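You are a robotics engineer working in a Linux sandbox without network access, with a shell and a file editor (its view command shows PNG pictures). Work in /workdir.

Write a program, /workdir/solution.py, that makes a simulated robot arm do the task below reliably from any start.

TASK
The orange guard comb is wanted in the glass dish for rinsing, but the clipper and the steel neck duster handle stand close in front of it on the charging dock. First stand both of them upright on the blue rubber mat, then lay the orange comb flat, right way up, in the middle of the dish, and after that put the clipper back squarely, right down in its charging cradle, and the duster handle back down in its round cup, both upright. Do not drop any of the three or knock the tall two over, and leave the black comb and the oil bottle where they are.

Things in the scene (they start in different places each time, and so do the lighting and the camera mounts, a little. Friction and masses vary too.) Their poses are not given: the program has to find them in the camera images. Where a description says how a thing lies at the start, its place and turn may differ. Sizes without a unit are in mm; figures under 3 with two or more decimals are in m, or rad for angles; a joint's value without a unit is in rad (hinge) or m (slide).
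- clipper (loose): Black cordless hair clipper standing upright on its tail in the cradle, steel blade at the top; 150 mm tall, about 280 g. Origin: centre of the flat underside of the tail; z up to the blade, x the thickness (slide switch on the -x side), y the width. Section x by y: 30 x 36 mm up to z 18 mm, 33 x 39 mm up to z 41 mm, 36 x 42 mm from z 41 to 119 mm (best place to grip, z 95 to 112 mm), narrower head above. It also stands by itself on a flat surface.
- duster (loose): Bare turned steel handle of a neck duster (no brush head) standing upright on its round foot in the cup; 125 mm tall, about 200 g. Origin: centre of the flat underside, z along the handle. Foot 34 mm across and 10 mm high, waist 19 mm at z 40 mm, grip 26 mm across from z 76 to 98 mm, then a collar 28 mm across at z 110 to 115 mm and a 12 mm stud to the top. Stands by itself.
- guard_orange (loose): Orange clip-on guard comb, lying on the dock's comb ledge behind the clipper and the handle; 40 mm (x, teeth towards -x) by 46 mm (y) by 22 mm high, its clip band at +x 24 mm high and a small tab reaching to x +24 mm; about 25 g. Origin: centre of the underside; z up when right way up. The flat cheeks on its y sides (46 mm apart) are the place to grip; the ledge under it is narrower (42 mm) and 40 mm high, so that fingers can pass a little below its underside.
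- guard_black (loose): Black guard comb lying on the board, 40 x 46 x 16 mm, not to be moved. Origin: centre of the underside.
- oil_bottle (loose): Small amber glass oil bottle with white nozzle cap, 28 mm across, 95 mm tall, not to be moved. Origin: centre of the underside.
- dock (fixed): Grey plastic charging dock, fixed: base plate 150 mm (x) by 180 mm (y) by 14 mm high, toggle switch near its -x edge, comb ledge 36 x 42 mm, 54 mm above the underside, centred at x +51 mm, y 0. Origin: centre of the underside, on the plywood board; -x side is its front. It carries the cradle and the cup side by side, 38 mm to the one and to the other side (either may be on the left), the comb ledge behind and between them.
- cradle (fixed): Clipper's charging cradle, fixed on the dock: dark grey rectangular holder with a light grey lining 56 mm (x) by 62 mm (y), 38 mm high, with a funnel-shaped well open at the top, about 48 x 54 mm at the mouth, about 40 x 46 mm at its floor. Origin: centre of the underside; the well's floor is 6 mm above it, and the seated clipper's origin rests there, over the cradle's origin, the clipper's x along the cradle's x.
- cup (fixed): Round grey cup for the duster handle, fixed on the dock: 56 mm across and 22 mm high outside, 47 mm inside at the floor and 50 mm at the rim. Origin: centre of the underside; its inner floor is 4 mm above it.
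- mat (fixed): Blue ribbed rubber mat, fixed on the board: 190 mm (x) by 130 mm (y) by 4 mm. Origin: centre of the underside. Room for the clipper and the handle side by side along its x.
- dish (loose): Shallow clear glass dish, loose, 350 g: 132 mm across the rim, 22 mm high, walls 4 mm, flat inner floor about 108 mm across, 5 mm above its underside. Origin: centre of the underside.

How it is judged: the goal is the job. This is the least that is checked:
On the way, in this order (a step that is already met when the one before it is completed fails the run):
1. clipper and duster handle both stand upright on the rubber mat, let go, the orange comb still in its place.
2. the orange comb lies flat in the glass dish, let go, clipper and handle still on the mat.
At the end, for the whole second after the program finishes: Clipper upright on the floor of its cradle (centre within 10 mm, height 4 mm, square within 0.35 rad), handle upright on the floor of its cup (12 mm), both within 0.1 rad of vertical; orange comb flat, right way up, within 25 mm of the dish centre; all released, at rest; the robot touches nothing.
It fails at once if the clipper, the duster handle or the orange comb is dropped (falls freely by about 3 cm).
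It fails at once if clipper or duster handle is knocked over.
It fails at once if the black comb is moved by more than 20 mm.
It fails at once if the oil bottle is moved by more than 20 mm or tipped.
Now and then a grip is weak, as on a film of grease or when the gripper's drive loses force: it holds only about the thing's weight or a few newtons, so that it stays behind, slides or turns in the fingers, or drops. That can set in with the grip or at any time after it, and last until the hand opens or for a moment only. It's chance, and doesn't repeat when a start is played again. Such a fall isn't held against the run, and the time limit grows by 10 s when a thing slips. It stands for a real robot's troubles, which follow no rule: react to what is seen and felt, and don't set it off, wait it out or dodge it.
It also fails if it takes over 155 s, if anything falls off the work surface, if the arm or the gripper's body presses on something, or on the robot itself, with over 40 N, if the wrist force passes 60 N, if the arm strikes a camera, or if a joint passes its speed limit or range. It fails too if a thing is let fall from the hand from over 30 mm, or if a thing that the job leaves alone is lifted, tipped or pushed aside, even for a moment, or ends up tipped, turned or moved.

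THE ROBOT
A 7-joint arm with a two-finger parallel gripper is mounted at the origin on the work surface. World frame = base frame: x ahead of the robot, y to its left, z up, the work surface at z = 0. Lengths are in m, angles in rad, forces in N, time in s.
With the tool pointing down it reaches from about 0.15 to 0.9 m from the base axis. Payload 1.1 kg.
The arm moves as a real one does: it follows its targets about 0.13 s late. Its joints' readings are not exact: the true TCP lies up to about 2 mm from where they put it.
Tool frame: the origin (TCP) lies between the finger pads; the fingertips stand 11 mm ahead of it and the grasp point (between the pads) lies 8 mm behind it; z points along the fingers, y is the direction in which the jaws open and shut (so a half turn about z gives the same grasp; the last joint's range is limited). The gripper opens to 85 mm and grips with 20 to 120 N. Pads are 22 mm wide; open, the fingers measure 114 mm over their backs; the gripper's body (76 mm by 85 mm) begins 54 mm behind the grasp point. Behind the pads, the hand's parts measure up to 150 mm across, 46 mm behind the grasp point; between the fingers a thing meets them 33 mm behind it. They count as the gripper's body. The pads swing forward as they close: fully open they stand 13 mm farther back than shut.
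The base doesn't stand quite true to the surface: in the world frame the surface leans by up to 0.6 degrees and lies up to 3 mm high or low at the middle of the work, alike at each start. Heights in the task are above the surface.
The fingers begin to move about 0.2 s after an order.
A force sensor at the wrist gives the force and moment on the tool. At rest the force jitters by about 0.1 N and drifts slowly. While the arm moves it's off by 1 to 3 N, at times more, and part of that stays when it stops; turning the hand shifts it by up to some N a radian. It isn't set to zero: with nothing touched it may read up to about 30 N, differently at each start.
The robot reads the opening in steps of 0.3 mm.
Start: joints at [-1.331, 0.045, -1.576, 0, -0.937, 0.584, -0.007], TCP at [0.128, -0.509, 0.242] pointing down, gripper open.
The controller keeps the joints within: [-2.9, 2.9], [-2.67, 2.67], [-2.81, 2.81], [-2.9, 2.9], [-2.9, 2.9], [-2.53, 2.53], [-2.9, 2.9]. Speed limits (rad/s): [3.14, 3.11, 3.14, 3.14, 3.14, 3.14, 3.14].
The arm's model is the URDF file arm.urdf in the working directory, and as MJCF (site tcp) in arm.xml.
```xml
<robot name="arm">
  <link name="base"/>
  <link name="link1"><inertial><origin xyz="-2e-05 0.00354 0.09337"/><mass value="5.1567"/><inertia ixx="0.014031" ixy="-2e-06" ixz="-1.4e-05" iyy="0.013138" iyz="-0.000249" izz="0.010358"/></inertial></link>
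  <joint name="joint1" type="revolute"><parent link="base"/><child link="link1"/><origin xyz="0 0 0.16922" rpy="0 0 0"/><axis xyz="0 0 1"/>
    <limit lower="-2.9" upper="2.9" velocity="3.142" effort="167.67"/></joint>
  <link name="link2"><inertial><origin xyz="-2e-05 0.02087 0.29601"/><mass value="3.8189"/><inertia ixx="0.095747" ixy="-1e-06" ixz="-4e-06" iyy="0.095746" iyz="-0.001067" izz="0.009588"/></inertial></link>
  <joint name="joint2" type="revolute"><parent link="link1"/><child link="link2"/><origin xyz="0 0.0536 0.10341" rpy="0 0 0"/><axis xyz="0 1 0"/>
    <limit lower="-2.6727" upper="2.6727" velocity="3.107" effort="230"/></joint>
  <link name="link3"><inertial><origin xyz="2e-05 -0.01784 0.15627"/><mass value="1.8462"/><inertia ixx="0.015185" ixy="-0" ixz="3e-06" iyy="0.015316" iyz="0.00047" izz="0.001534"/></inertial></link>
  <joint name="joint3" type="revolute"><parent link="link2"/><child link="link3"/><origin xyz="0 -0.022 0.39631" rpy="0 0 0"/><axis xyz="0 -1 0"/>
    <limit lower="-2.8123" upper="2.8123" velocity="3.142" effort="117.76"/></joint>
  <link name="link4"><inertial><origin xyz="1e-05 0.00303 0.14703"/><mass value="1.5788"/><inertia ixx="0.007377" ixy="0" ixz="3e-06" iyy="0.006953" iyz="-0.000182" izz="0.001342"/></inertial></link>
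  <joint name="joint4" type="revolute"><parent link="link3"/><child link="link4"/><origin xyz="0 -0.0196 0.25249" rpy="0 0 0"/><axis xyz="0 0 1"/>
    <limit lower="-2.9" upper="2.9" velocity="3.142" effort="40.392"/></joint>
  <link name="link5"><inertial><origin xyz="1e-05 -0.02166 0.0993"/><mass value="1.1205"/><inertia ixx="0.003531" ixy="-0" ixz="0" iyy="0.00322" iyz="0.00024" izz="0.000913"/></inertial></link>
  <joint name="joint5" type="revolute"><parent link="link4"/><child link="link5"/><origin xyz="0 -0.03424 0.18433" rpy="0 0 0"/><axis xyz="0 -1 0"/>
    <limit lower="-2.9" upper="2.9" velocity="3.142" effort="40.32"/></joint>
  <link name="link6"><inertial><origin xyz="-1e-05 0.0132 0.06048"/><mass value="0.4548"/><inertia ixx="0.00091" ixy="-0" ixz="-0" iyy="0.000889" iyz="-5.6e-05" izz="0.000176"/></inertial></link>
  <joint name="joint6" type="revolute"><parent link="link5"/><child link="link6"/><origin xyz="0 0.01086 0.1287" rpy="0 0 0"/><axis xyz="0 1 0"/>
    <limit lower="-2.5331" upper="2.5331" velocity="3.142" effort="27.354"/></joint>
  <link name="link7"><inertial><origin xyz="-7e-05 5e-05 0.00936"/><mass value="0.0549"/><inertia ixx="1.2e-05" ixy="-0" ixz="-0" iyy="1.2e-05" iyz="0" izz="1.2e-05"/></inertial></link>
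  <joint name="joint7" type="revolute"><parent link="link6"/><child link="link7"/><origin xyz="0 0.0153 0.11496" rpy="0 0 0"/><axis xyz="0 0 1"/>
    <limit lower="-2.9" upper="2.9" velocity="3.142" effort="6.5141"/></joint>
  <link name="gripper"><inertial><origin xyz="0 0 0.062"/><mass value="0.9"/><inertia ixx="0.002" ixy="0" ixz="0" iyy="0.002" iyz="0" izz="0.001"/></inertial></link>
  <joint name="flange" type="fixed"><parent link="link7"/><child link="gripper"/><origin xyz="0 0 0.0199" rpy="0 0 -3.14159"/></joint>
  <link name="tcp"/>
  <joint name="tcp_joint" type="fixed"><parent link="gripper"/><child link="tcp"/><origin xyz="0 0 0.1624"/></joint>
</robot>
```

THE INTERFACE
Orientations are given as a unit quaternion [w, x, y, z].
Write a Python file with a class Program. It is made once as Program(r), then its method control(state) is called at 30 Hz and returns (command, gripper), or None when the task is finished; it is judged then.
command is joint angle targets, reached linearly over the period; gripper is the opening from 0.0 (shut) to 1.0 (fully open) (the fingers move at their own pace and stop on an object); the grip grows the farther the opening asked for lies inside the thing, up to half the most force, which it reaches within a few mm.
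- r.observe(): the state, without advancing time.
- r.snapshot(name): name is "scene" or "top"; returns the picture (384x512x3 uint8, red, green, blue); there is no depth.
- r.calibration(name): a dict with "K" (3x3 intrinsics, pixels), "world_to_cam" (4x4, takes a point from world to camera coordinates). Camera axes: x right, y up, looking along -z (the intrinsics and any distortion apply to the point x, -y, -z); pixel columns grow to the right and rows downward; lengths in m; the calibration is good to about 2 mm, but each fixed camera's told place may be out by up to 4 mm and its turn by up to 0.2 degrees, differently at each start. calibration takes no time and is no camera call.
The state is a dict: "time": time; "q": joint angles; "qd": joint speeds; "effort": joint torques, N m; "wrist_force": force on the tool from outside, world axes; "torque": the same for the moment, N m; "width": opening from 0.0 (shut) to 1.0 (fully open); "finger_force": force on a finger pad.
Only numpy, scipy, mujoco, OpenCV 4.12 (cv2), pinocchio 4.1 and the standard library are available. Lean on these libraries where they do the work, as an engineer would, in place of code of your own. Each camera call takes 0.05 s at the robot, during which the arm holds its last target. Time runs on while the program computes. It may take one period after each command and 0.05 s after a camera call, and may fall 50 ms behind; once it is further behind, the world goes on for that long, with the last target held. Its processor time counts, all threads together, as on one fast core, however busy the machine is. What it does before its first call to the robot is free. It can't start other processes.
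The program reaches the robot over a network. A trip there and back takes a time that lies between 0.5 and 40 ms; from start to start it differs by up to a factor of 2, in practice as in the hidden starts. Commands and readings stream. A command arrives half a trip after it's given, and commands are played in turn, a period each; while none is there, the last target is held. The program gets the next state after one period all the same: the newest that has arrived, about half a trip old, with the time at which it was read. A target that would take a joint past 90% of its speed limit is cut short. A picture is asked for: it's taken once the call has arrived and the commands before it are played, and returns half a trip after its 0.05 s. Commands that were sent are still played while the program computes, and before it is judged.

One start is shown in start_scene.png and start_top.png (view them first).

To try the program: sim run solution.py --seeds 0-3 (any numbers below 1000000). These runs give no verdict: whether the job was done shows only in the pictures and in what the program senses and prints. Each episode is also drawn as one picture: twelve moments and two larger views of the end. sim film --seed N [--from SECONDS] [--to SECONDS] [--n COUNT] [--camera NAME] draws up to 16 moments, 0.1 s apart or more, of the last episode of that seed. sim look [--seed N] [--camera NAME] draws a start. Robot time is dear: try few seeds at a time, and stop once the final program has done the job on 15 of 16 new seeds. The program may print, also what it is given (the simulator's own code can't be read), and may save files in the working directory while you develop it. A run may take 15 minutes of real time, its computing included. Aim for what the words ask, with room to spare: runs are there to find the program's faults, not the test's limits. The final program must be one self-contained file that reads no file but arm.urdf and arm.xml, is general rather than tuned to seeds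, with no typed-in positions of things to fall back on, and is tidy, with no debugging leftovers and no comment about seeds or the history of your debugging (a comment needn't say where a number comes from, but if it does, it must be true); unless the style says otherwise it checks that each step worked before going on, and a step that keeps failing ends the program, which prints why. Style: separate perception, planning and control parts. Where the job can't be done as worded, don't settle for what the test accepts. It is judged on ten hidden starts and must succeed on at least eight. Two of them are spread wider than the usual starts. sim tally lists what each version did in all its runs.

View /workdir/start_scene.png

View /workdir/start_top.png

```bash
cd /workdir; ls -la; cat arm.xml; sim --help; nproc; python -V
```

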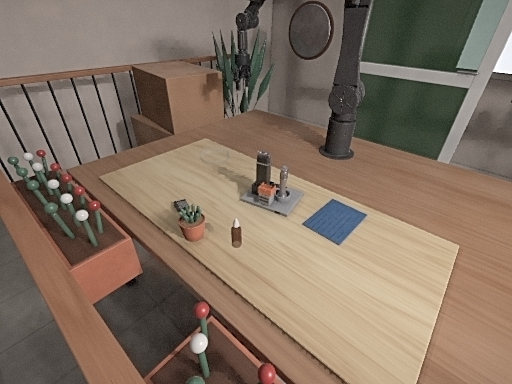

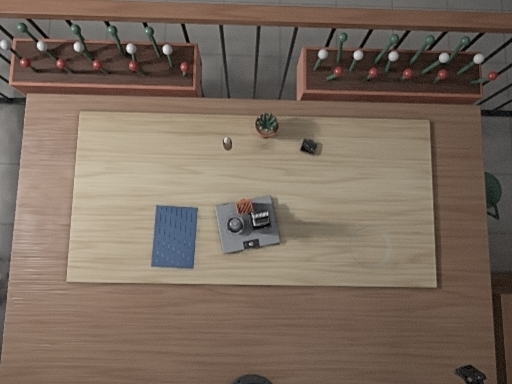

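```text
total 584
drwxr-xr-x  3 agent agent   4096 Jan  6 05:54 .
drwxr-xr-x 23 root  root    4096 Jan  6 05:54 ..
-rw-r--r--  1 agent agent   3468 Jan  1  1970 arm.urdf
-rw-r--r--  1 agent agent   2405 Jan  1  1970 arm.xml
drwxr-xr-x  2 agent agent   4096 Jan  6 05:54 pics
-rw-r--r--  1 agent agent 300358 Jan  1  1970 start_scene.png
-rw-r--r--  1 agent agent 273355 Jan  1  1970 start_top.png
<mujoco model="arm">
  <compiler angle="radian" eulerseq="XYZ"/>
  <worldbody>
    <body name="link1" pos="0 0 0.16922" euler="0 0 0">
      <joint name="joint1" axis="0 0 1" range="-2.9 2.9" armature="4.3"/>
      <inertial pos="-2e-05 0.00354 0.09337" mass="5.1567" fullinertia="0.014031 0.013138 0.010358 -2e-06 -1.4e-05 -0.000249"/>
      <body name="link2" pos="0 0.0536 0.10341" euler="0 0 0">
        <joint name="joint2" axis="0 1 0" range="-2.6727 2.6727" armature="7.18"/>
        <inertial pos="-2e-05 0.02087 0.29601" mass="3.8189" fullinertia="0.095747 0.095746 0.009588 -1e-06 -4e-06 -0.001067"/>
        <body name="link3" pos="0 -0.022 0.39631" euler="0 0 0">
          <joint name="joint3" axis="0 -1 0" range="-2.8123 2.8123" armature="2.51"/>
          <inertial pos="2e-05 -0.01784 0.15627" mass="1.8462" fullinertia="0.015185 0.015316 0.001534 -0 3e-06 0.00047"/>
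          <body name="link4" pos="0 -0.0196 0.25249" euler="0 0 0">
            <joint name="joint4" axis="0 0 1" range="-2.9 2.9" armature="0.595"/>
            <inertial pos="1e-05 0.00303 0.14703" mass="1.5788" fullinertia="0.007377 0.006953 0.001342 0 3e-06 -0.000182"/>
            <body name="link5" pos="0 -0.03424 0.18433" euler="0 0 0">
              <joint name="joint5" axis="0 -1 0" range="-2.9 2.9" armature="0.262"/>
              <inertial pos="1e-05 -0.02166 0.0993" mass="1.1205" fullinertia="0.003531 0.00322 0.000913 -0 0 0.00024"/>
              <body name="link6" pos="0 0.01086 0.1287" euler="0 0 0">
                <joint name="joint6" axis="0 1 0" range="-2.5331 2.5331" armature="0.147"/>
                <inertial pos="-1e-05 0.0132 0.06048" mass="0.4548" fullinertia="0.00091 0.000889 0.000176 -0 -0 -5.6e-05"/>
                <body name="link7" pos="0 0.0153 0.11496" euler="0 0 0">
                  <joint name="joint7" axis="0 0 1" range="-2.9 2.9" armature="0.0121"/>
                  <inertial pos="-7e-05 5e-05 0.00936" mass="0.0549" fullinertia="1.2e-05 1.2e-05 1.2e-05 -0 -0 0"/>
                  <body name="gripper" pos="0 0 0.0199" euler="0 0 -3.14159">
                    <inertial pos="0 0 0.062" mass="0.9" diaginertia="0.002 0.002 0.001"/>
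                    <site name="tcp" pos="0 0 0.1624"/>
                  </body>
                </body>
              </body>
            </body>
          </body>
        </body>
      </body>
    </body>
  </worldbody>
</mujoco>usage: sim [-h] {run,look,film,tally} ...

positional arguments:
  {run,look,film,tally}

options:
  -h, --help            show this help message and exit
4
Python 3.13.15
```

```bash
cd /workdir; for c in run look film tally; do sim $c --help; done; ls pics; sim look --seed 1; ls pics
```

```text
usage: sim run [-h] [--seeds SEEDS] [--film] program

positional arguments:
  program

options:
  -h, --help     show this help message and exit
  --seeds SEEDS
  --film
usage: sim look [-h] [--seed SEED] [--camera CAMERA]

options:
  -h, --help       show this help message and exit
  --seed SEED
  --camera CAMERA
usage: sim film [-h] [--seed SEED] [--from START] [--to STOP] [--n N]
                [--camera CAMERA]

options:
  -h, --help       show this help message and exit
  --seed SEED
  --from START
  --to STOP
  --n N
  --camera CAMERA
usage: sim tally [-h] [program]

positional arguments:
  program

options:
  -h, --help  show this help message and exit
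picture: /workdir/pics/look_1.png
look_1.png
```

View /workdir/pics/look_1.png

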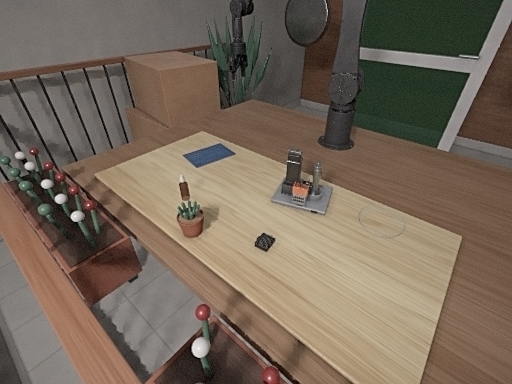

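```bash
cd /workdir; mkdir -p dev data; cat > dev/capture.py <<'E'
import numpy as np, pickle, os, time
class Program:
    def __init__(s, r):
        s.r=r
    def control(s, st):
        r=s.r
        d={'st':st}
        for n in ('scene','top'):
            d[n]=[r.snapshot(n) for _ in range(4)]
            d[n+'_cal']=r.calibration(n)
        k=len(os.listdir('/workdir/data'))
        pickle.dump(d,open('/workdir/data/cap_%d.pkl'%time.time_ns(),'wb'))
        print(st, r.observe()['time'], d['scene_cal'], d['top_cal'])
        return None
E
time sim run dev/capture.py --seeds 0-1; ls data pics
```

```text
seed 0: ran (1.77 s)
  peaks (forces smoothed over 0.04 s; joint_speed as a share of its limit): {'wrist_N': 0.02, 'joint_speed': 0.0}
  printed:
    {'time': 0.0, 'q': array([-1.33151566e+00,  4.51999269e-02, -1.57651927e+00,  7.86449067e-05,
           -9.36928406e-01,  5.84368532e-01, -7.47808552e-03]), 'qd': array([-6.35057225e-04, -1.99551877e-04, -3.07032955e-04, -6.25137270e-05,
           -2.58567380e-04,  9.48454525e-04, -1.40232215e-04]), 'effort': array([ 1.54659068e-01, -2.31055244e+01,  2.13677857e+01, -6.65881759e-01,
            1.51138609e+00,  9.86220114e-03,  1.11763463e-02]), 'wrist_force': array([ 2.9381877 ,  5.35068121, -8.94347578]), 'torque': array([ 0.18406464, -0.01595678,  0.04857078]), 'finger_force': 0.0, 'width': 0.9985948477751755} 0.475 {'K': array([[263.05652503,   0.        , 257.30993993],
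           [  0.        , 263.05652503, 189.33026452],
           [  0.        ,   0.        ,   1.        ]]), 'world_to_cam': array([[-0.67242163,  0.74016409,  0.00250339,  0.40299595],
           [-0.43951189, -0.40200298,  0.80325768,  0.22306495],
           [ 0.59554886,  0.53902757,  0.59562642, -1.29195676],
           [ 0.        ,  0.        ,  0.        ,  1.        ]])} {'K': array([[385.88611709,   0.        , 254.64933517],
           [  0.        , 385.88611709, 194.15768729],
           [  0.        ,   0.        ,   1.        ]]), 'world_to_cam': array([[-0.00587707, -0.99991525,  0.01161665,  0.0031917 ],
           [ 0.99106424, -0.00427623,  0.13331683, -0.63342005],
           [-0.13325586,  0.01229636,  0.99100539, -1.13321135],
           [ 0.        ,  0.        ,  0.        ,  1.        ]])}
seed 1: ran (1.77 s)
  peaks (forces smoothed over 0.04 s; joint_speed as a share of its limit): {'wrist_N': 0.02, 'joint_speed': 0.0}
  printed:
    {'time': 0.0, 'q': array([-1.33150157e+00,  4.52128359e-02, -1.57653891e+00,  6.46239662e-05,
           -9.36924426e-01,  5.84405790e-01, -7.50592725e-03]), 'qd': array([-5.48338553e-04,  2.06825020e-05,  8.24380554e-04,  4.50509687e-04,
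           -1.84127487e-04,  4.98316912e-04,  2.96654715e-05]), 'effort': array([ 1.56291738e-01, -2.30933758e+01,  2.13736260e+01, -6.51420190e-01,
            1.52220792e+00,  1.45281210e-02,  1.09861316e-02]), 'wrist_force': array([ 0.7148852 , -5.31237207, -2.31190027]), 'torque': array([ 0.01622133, -0.01551557,  0.01901251]), 'finger_force': 0.0, 'width': 0.9985948477751755} 0.475 {'K': array([[263.05652503,   0.        , 257.30993993],
           [  0.        , 263.05652503, 189.33026452],
           [  0.        ,   0.        ,   1.        ]]), 'world_to_cam': array([[-0.64426807,  0.76479799,  0.00163995,  0.37773456],
           [-0.44395621, -0.37573432,  0.8134658 ,  0.23118229],
           [ 0.62275319,  0.52336198,  0.58161044, -1.27535477],
           [ 0.        ,  0.        ,  0.        ,  1.        ]])} {'K': array([[385.88611709,   0.        , 254.64933517],
           [  0.        , 385.88611709, 194.15768729],
           [  0.        ,   0.        ,   1.        ]]), 'world_to_cam': array([[-0.02004439, -0.99977278,  0.0072527 ,  0.02478136],
           [ 0.98966535, -0.01881049,  0.14215715, -0.63145629],
           [-0.14198842,  0.0100272 ,  0.98981753, -1.15218561],
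           [ 0.        ,  0.        ,  0.        ,  1.        ]])}
2 run
data:
cap_1799214939240379298.pkl
cap_1799214941866338114.pkl

pics:
look_1.png

real	0m13.085s
user	0m0.060s
sys	0m0.013s
```

```bash
cd /workdir; sed -i '/print(st/d' dev/capture.py; sim run dev/capture.py --seeds 2-19 | tail -3; cd data; i=0; for f in cap_*; do mv $f s$i.pkl; i=$((i+1)); done; cd ..
cat > dev/mont.py <<'E'
import pickle,numpy as np,cv2
for cam,(x0,x1,y0,y1) in (('top',(50,460,90,310)),('scene',(80,490,110,330))):
    ims=[]
    for i in range(20):
        d=pickle.load(open(f'data/s{i}.pkl','rb')); im=d[cam][0][y0:y1,x0:x1,::-1].copy(); cv2.putText(im,str(i),(3,15),0,.5,(0,0,255)); ims.append(im)
    cv2.imwrite(f'pics/m_{cam}.png',np.vstack([np.hstack(ims[r*4:r*4+4]) for r in range(5)]))
d=pickle.load(open('data/s0.pkl','rb'))
a=np.array(d['top'],float); print(a.std(0,ddof=1).mean(), a.mean((1,2,3)))
E
python dev/mont.py
```

View /workdir/pics/m_top.png

View /workdir/pics/m_scene.png

```text
seed 19: ran (1.78 s)
  peaks (forces smoothed over 0.04 s; joint_speed as a share of its limit): {'wrist_N': 0.02, 'joint_speed': 0.0}
18 run
2.0983451875204384 [113.53533596 113.52867466 113.53451029 113.5348799 ]
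```

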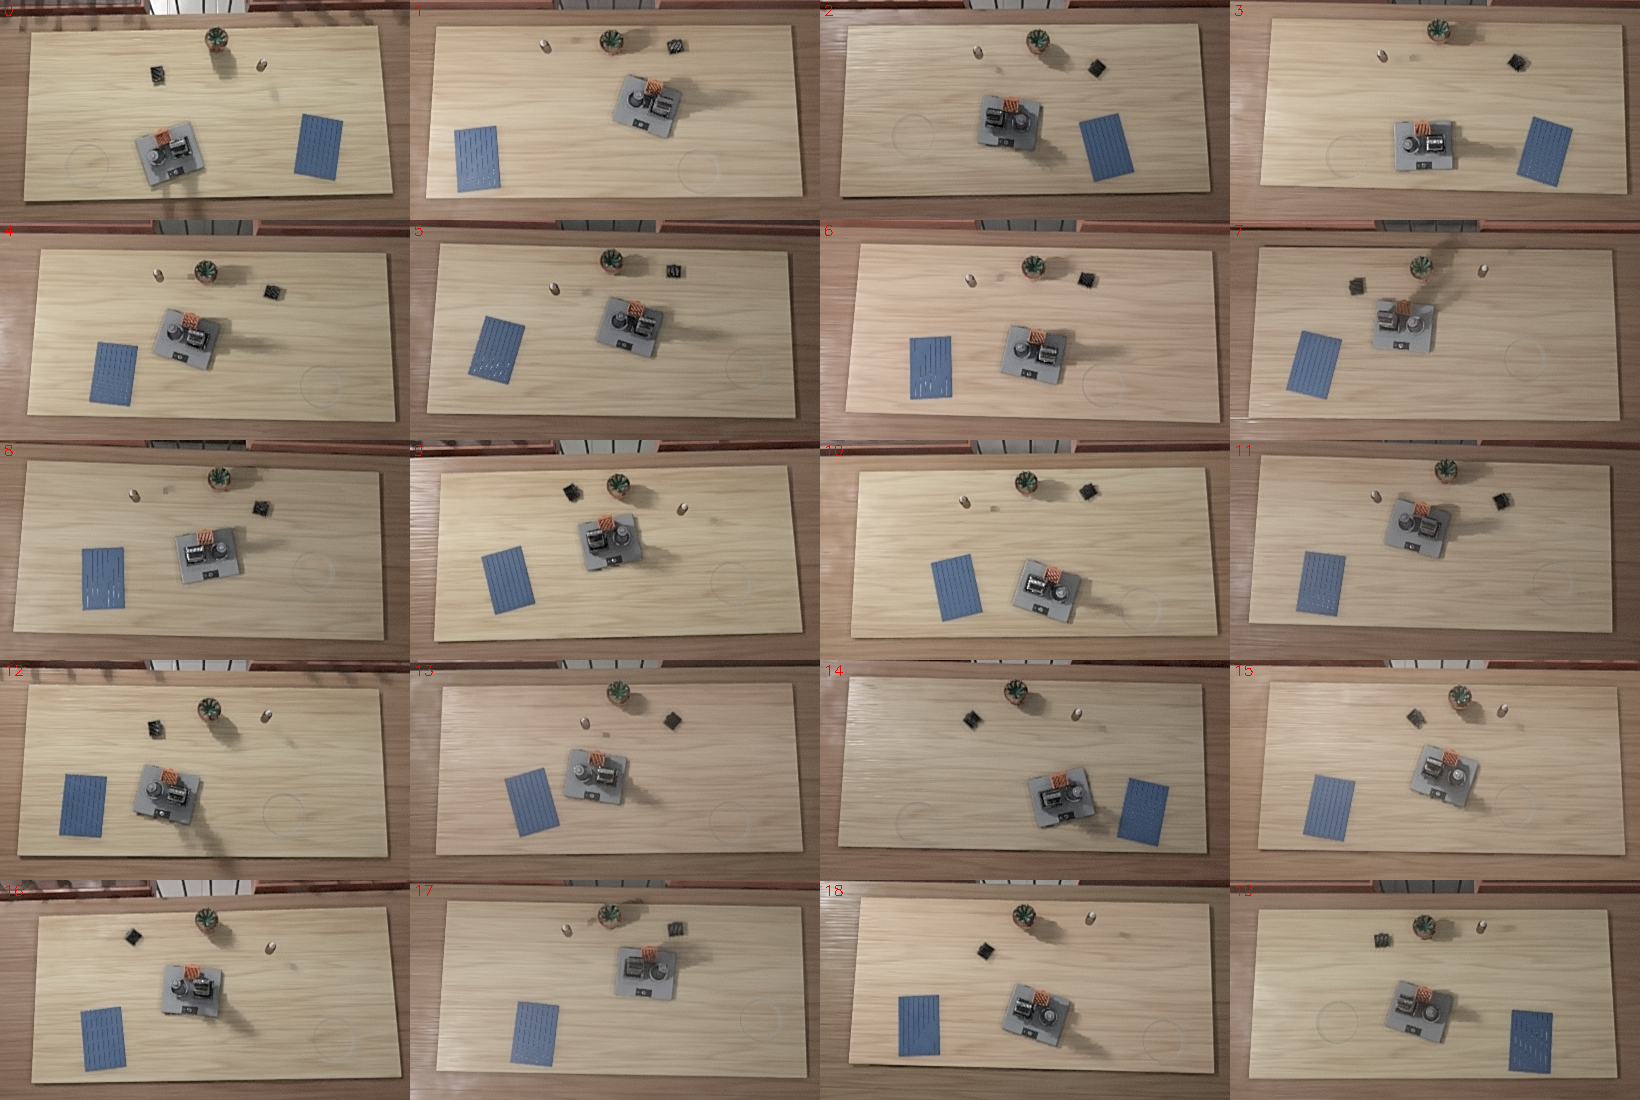

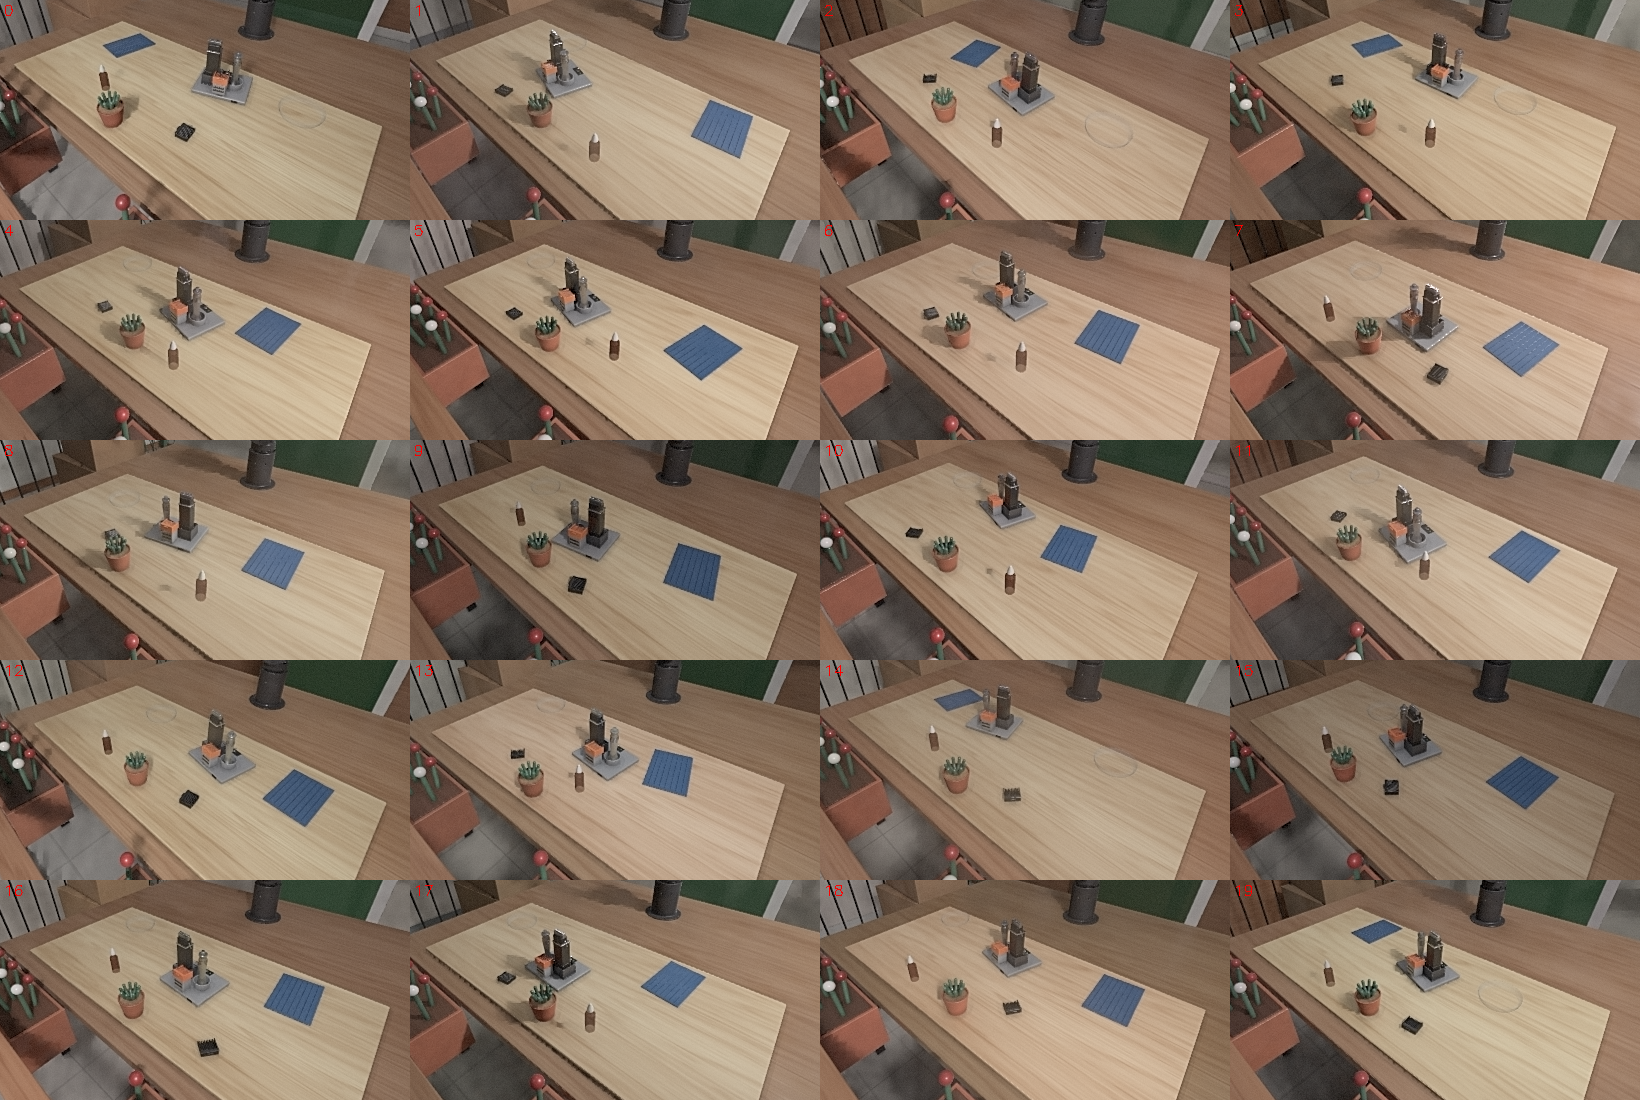

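```bash
cd /workdir; cat > dev/zoom.py <<'E'
import pickle,numpy as np,cv2
rows=[]
C={0:((220,243),(302,185)),1:((288,195),(232,178)),3:((243,235),(297,178)),9:((250,192),(257,198)),13:((238,207),(273,195)),17:((287,183),(228,190))}
for i,(a,b) in C.items():
    d=pickle.load(open(f'data/s{i}.pkl','rb')); r=[]
    for cam,c in(('top',a),('scene',b)):
        im=np.mean(d[cam],0).astype(np.uint8)[c[1]-45:c[1]+45,c[0]-45:c[0]+45,::-1]
        r.append(cv2.resize(im,None,fx=6,fy=6,interpolation=cv2.INTER_CUBIC))
    rows.append(np.vstack(r))
cv2.imwrite('pics/z1.png',np.hstack(rows[:3]));cv2.imwrite('pics/z2.png',np.hstack(rows[3:]))
E
python dev/zoom.py
```

View /workdir/pics/z1.png

View /workdir/pics/z2.png

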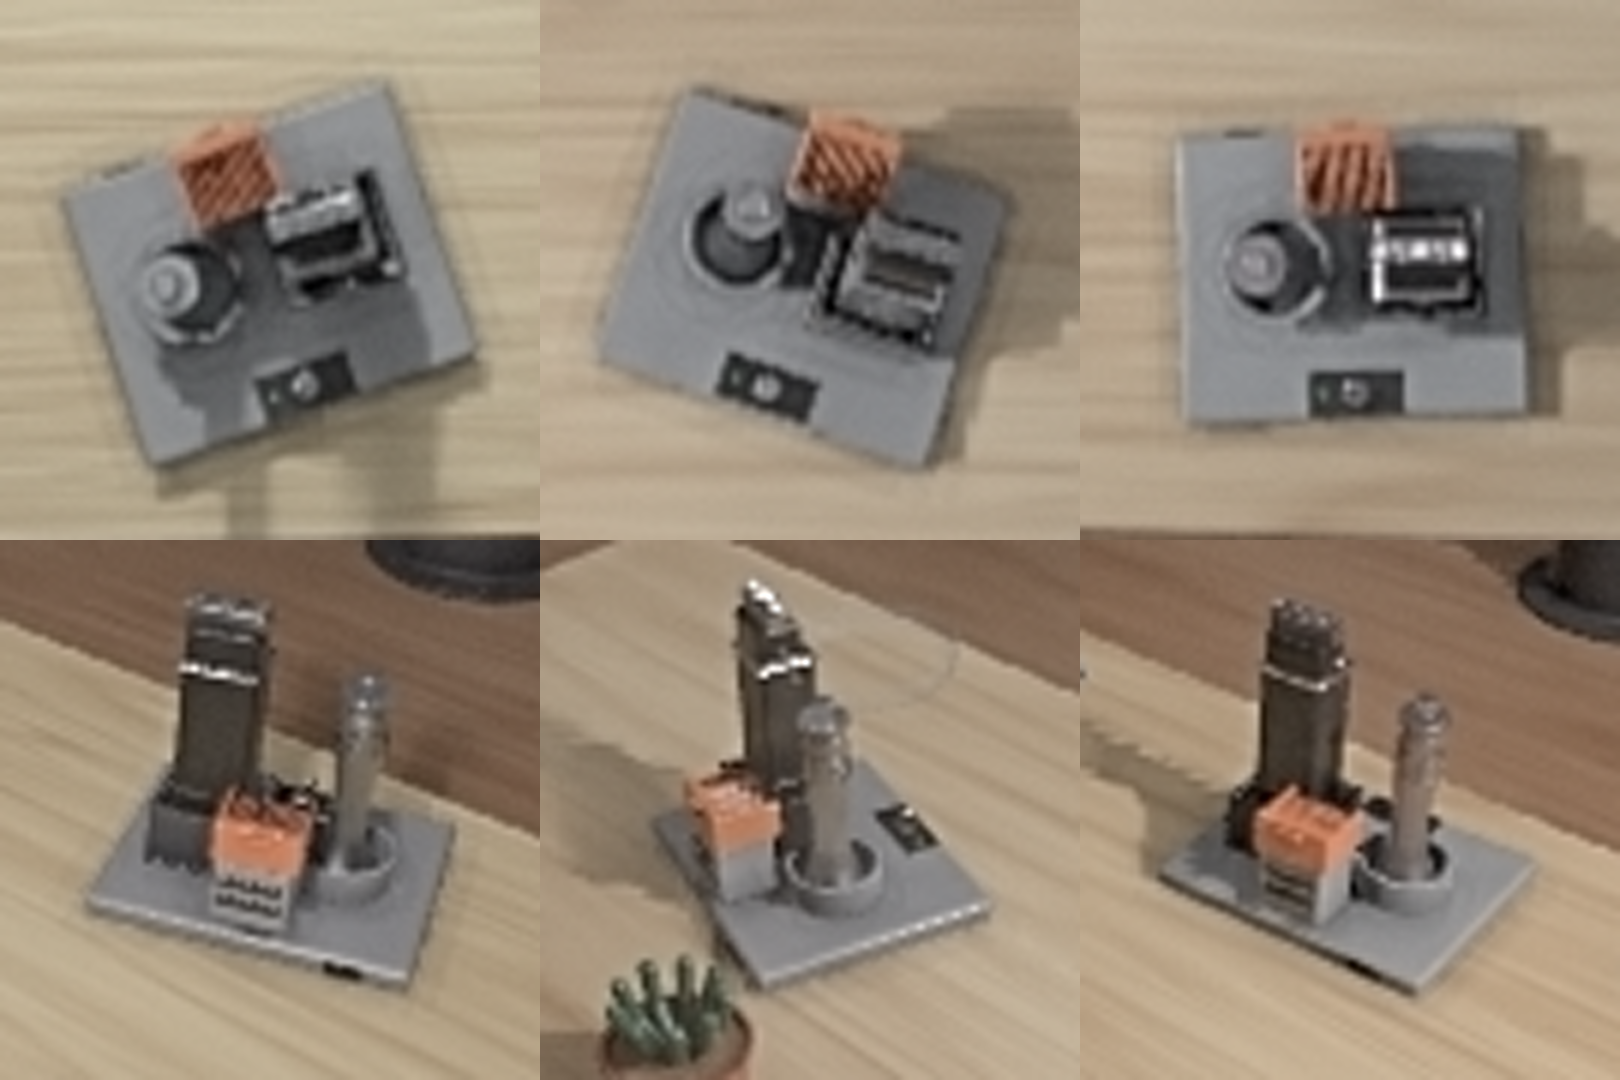

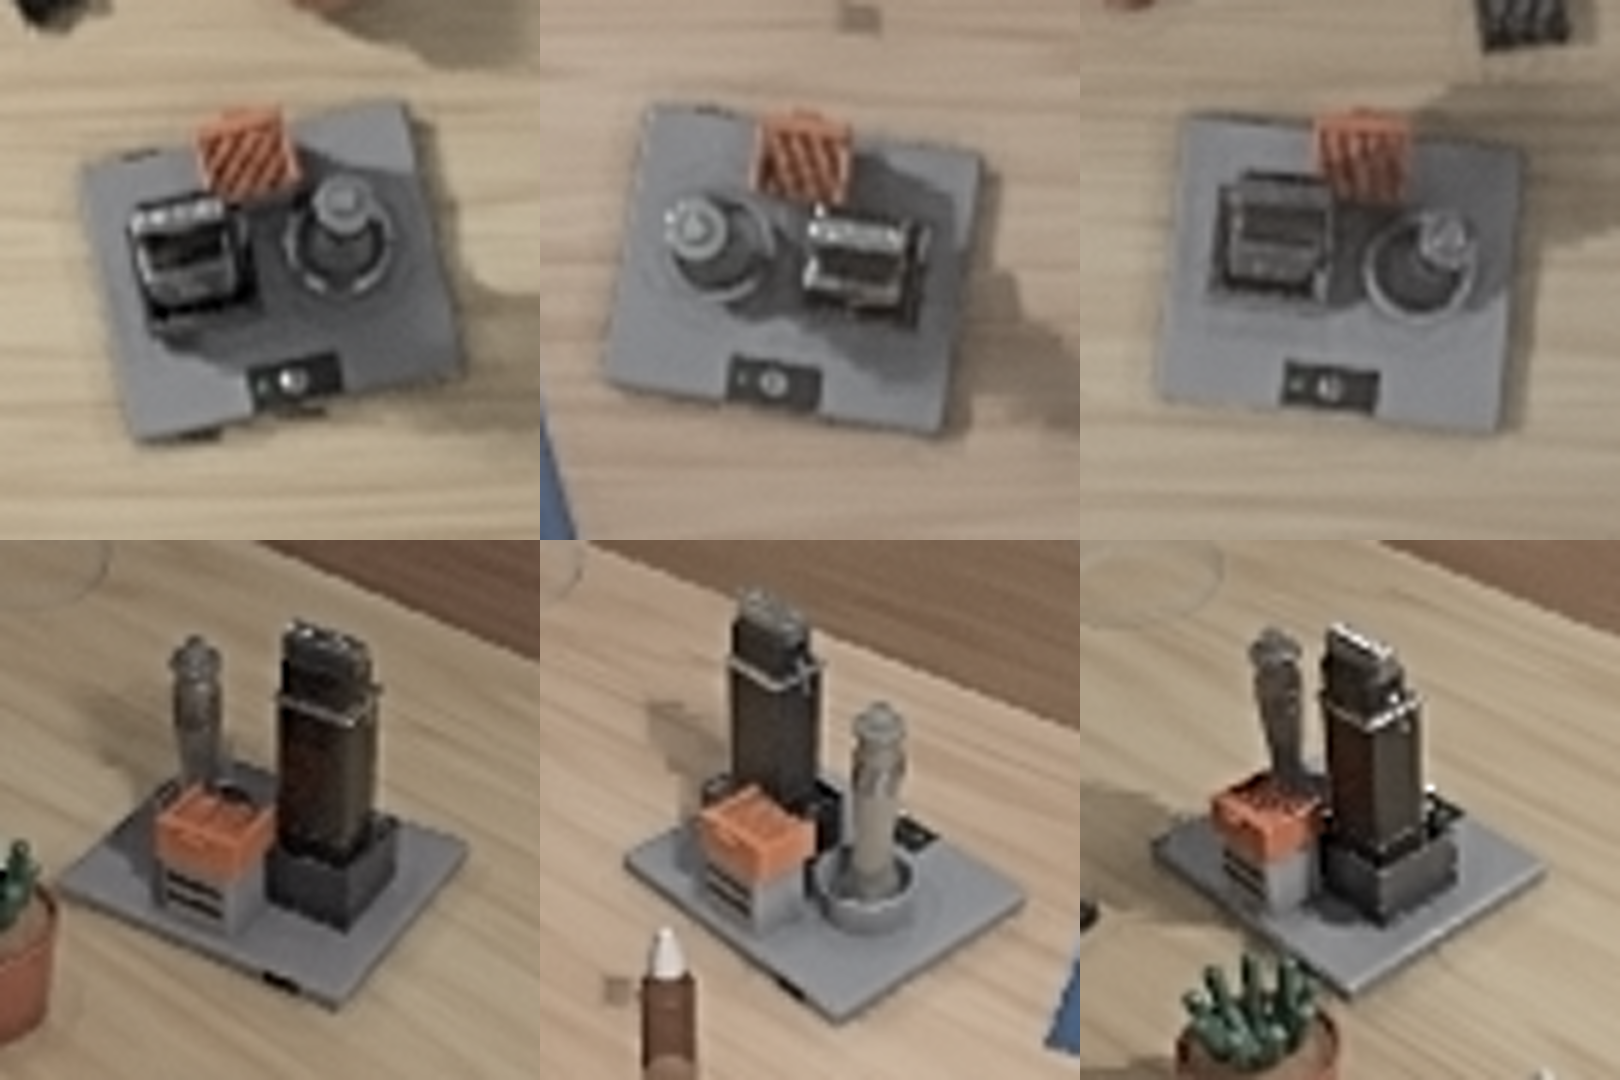

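```bash
cd /workdir; cat > dev/p0.py <<'E'
import pickle,numpy as np,cv2
from scipy.optimize import least_squares
from scipy.ndimage import map_coordinates as mc
class Cam:
    def __init__(s,c):
        s.K=c['K'];T=c['world_to_cam'];F=np.diag([1,-1,-1.]);s.R=F@T[:3,:3];s.t=F@T[:3,3];s.c=-s.R.T@s.t
    def proj(s,P):
        p=(P@s.R.T+s.t)@s.K.T; return p[...,:2]/p[...,2:]
    def back(s,uv,z):
        uv=np.asarray(uv,float);d=np.concatenate([uv,np.ones_like(uv[...,:1])],-1)@np.linalg.inv(s.K).T@s.R
        return s.c+d*((z-s.c[2])/d[...,2:])
def load(i):
    d=pickle.load(open(f'/workdir/data/s{i}.pkl','rb'))
    return {n:(Cam(d[n+'_cal']),np.mean(d[n],0).astype(np.float32)) for n in('top','scene')}
def rz(a): c,s=np.cos(a),np.sin(a);return np.array([[c,-s,0],[s,c,0],[0,0,1]])
def warm(im): return (im[...,0]-im[...,2])/(im.sum(-1)+10)
def rect(cam,im,o,a,z,half,res):
    g=np.arange(-half,half+1e-9,res);Y,X=np.meshgrid(-g,-g)
    P=np.stack([X,Y,0*X+z],-1)@rz(a).T+[o[0],o[1],0];uv=cam.proj(P).astype(np.float32)
    return cv2.remap(im,uv[...,0],uv[...,1],cv2.INTER_CUBIC)
def coarse(v):
    cam,im=v['top'];w=warm(cv2.GaussianBlur(im,(0,0),.7))
    o=((w>.17)&(im[...,0]>110)&(im[...,0]>1.45*im[...,1]))
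    g=((w<.04)&(w>-.07)).astype(np.uint8);g=cv2.morphologyEx(g,cv2.MORPH_CLOSE,np.ones((5,5),np.uint8));g=cv2.morphologyEx(g,cv2.MORPH_OPEN,np.ones((5,5),np.uint8))
    best=None
    for c in cv2.findContours(g,cv2.RETR_EXTERNAL,cv2.CHAIN_APPROX_NONE)[0]:
        P=cam.back(c[:,0],.02)[:,:2];(cx,cy),(a,b),t=cv2.minAreaRect(P.astype(np.float32)*1000)
        if a>b:a,b,t=b,a,t+90
        e=abs(a-150)+abs(b-180)
        if best is None or e<best[0]:best=(e,cx/1e3,cy/1e3,np.radians((t+90)%180-90))
    return best[1:]
def outline(p,h,cam):
    pts=[];nr=[]
    for n,t,a,b in(((1,0),(0,1),.075,.09),((-1,0),(0,1),.075,.09),((0,1),(1,0),.09,.075),((0,-1),(1,0),.09,.075)):
        n=np.r_[n,0.];t=np.r_[t,0.]
        for s in np.linspace(-b+.008,b-.008,30):
            P=rz(p[2])@(n*a+t*s)+[p[0],p[1],h+.014];N=rz(p[2])@n
            if (cam.c-P)@N>0:P[2]=h
            pts.append(P);nr.append(rz(p[2])@t)
    return np.array(pts),np.array(nr)
def fit(cam,im,p,h):
    w=warm(im);p=np.array(p)
    for it in range(4):
        P,T=outline(p,h,cam);u=cam.proj(P);t=cam.proj(P+T*1e-3)-u;n=t[:,::-1]*[1,-1];n/=np.linalg.norm(n,axis=1)[:,None]
        n*=np.sign(((u-u.mean(0))*n).sum(1))[:,None]
        s=np.arange(-4,4.01,.25);q=u[:,None]+n[:,None]*s[:,None];f=mc(w,[q[...,1],q[...,0]],order=1)
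        lo=f[:,:5].mean(1);hi=f[:,-5:].mean(1);ok=(lo<.025)&(hi-lo>.04)&(hi<.18)
        off=4.125-np.clip((f-lo[:,None])/(hi-lo+1e-9)[:,None],-.2,1.2).sum(1)*.25
        tg=u+n*off[:,None]
        r=least_squares(lambda p:((cam.proj(outline(p,h,cam)[0])-tg)*n).sum(1)[ok],p,loss='soft_l1',f_scale=.3,x_scale=[1e-3,1e-3,.01]);p=r.x
    return p,ok.sum(),np.median(off[ok]),np.std(r.fun)
if __name__=='__main__':
    ims=[];out=[]
    for i in range(20):
        v=load(i);p=coarse(v);h=.01
        a=fit(*v['top'],p,h);b=fit(*v['scene'],a[0],h)
        d=v['scene'][0].c-np.r_[a[0][:2],h];e=b[0]-a[0];u=d[:2]/np.linalg.norm(d[:2])
        print(i,a[0].round(4),a[1],round(a[2],2),round(a[3],2),(e*1e3).round(1),b[1],round(b[2],2),round(b[3],2),'dh',round(-(e[:2]@u)*d[2]/np.linalg.norm(d[:2])*1e3,1))
        out.append(a[0])
    np.save('data/docks.npy',out)
    print(v['top'][0].c,v['scene'][0].c)
    for z in(.125,.075,.035):
        ims=[rect(*load(i)['top'],out[i],out[i][2],h+z,.1,.000625) for i in range(20)]
        for m in ims:
            for y in(-38,38):cv2.circle(m,(int(160+y/.625),160),2,(0,255,0),-1)
            cv2.circle(m,(160,int(160-51/.625)),2,(0,255,0),-1)
        cv2.imwrite(f'pics/r{int(z*1000)}.png',np.vstack([np.hstack(ims[r*5:r*5+5]) for r in range(4)])[...,::-1])
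E
python dev/p0.py
```

View /workdir/pics/r125.png

```text
0 [0.4848 0.1247 0.3168] 110 -0.27 0.12 [-3.7 -9.4 14. ] 85 -0.24 0.37 dh 5.6
1 [ 0.6319 -0.0992 -0.3355] 109 -0.16 0.25 [ 422.9 1213.5    0. ] 0 nan nan dh -892.8
2 [ 0.5705  0.054  -0.1505] 109 -0.18 0.28 [-9.6 -7.4  3.2] 80 -0.2 0.38 dh 9.6
3 [0.4868 0.0612 0.0585] 109 -0.06 0.18 [-15.3  -2.5   0.5] 71 -0.35 0.46 dh 10.3
4 [ 0.5943  0.0772 -0.2899] 108 -0.23 0.37 [-3.5 -6.8 -2.2] 41 -0.05 0.32 dh 5.6
5 [ 0.6334 -0.0475 -0.278 ] 109 -0.19 0.27 [-4.7 -5.3  6.8] 49 -0.04 0.55 dh 5.4
6 [ 0.54   -0.0043 -0.1864] 109 -0.15 0.23 [-4.4 -6.3 -7.3] 41 -0.01 0.32 dh 5.3
7 [ 0.6325  0.097  -0.0811] 105 -0.04 0.19 [ -8.4  -2.7 -12.2] 47 -0.08 0.31 dh 7.5
8 [ 0.5999 -0.0142  0.2003] 108 -0.06 0.32 [-16.8  -6.2  -3.6] 59 -0.14 0.23 dh 11.9
9 [0.6545 0.0227 0.1885] 108 -0.28 0.3 [-7.6 -4.4 20.5] 48 -0.17 0.42 dh 6.9
10 [ 0.4881 -0.0445 -0.3241] 109 -0.12 0.29 [-12.   -6.8  -7. ] 57 -0.17 0.42 dh 9.1
11 [ 0.6629  0.0521 -0.2434] 105 -0.2 0.18 [-9.3 -0.9 -0.1] 51 -0.23 0.69 dh 6.5
12 [ 0.5412  0.119  -0.2291] 109 -0.22 0.27 [-6.5 -4.3 -9.8] 77 -0.2 0.48 dh 6.3
13 [ 0.5928  0.0741 -0.164 ] 109 -0.12 0.23 [-13.9  -6.3 -13.6] 84 -0.39 0.66 dh 12.1
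14 [ 0.5135 -0.1125  0.2542] 109 -0.22 0.27 [-11.2 -10.2  22.9] 60 -0.23 0.32 dh 9.7
15 [ 0.5885 -0.0044 -0.3139] 105 -0.18 0.28 [ -9.   -7.5 -17. ] 78 -0.22 0.5 dh 8.9
16 [ 0.6277  0.0625 -0.1099] 109 -0.28 0.26 [-3.1  2.7  1.9] 80 -0.19 0.52 dh 0.6
17 [ 0.6596 -0.0655 -0.0855] 105 -0.13 0.15 [ -2.3 -11.7 -13.6] 67 -0.23 0.61 dh 7.9
18 [ 0.5199 -0.0138 -0.2942] 109 -0.24 0.27 [-2.4 -5.6 -8.4] 39 -0.03 0.11 dh 3.6
19 [ 0.5585  0.0489 -0.3009] 102 -0.27 0.26 [-18.9  -7.1  -0.9] 64 -0.33 0.51 dh 14.6
[0.49336531 0.01623454 1.22909513] [1.16752239 0.47940359 0.56631825]
numpy/_core/fromnumeric.py:3860: RuntimeWarning: Mean of empty slice.
  return _methods._mean(a, axis=axis, dtype=dtype,
numpy/_core/_methods.py:144: RuntimeWarning: invalid value encountered in divide
  ret = ret.dtype.type(ret / rcount)
numpy/_core/_methods.py:222: RuntimeWarning: Degrees of freedom <= 0 for slice
  ret = _var(a, axis=axis, dtype=dtype, out=out, ddof=ddof,
numpy/_core/_methods.py:180: RuntimeWarning: invalid value encountered in divide
  arrmean = um.true_divide(arrmean, div, out=arrmean,
numpy/_core/_methods.py:214: RuntimeWarning: invalid value encountered in scalar divide
  ret = ret.dtype.type(ret / rcount)
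[ WARN:0@19.960] global loadsave.cpp:1063 imwrite_ Unsupported depth image for selected encoder is fallbacked to CV_8U.
```

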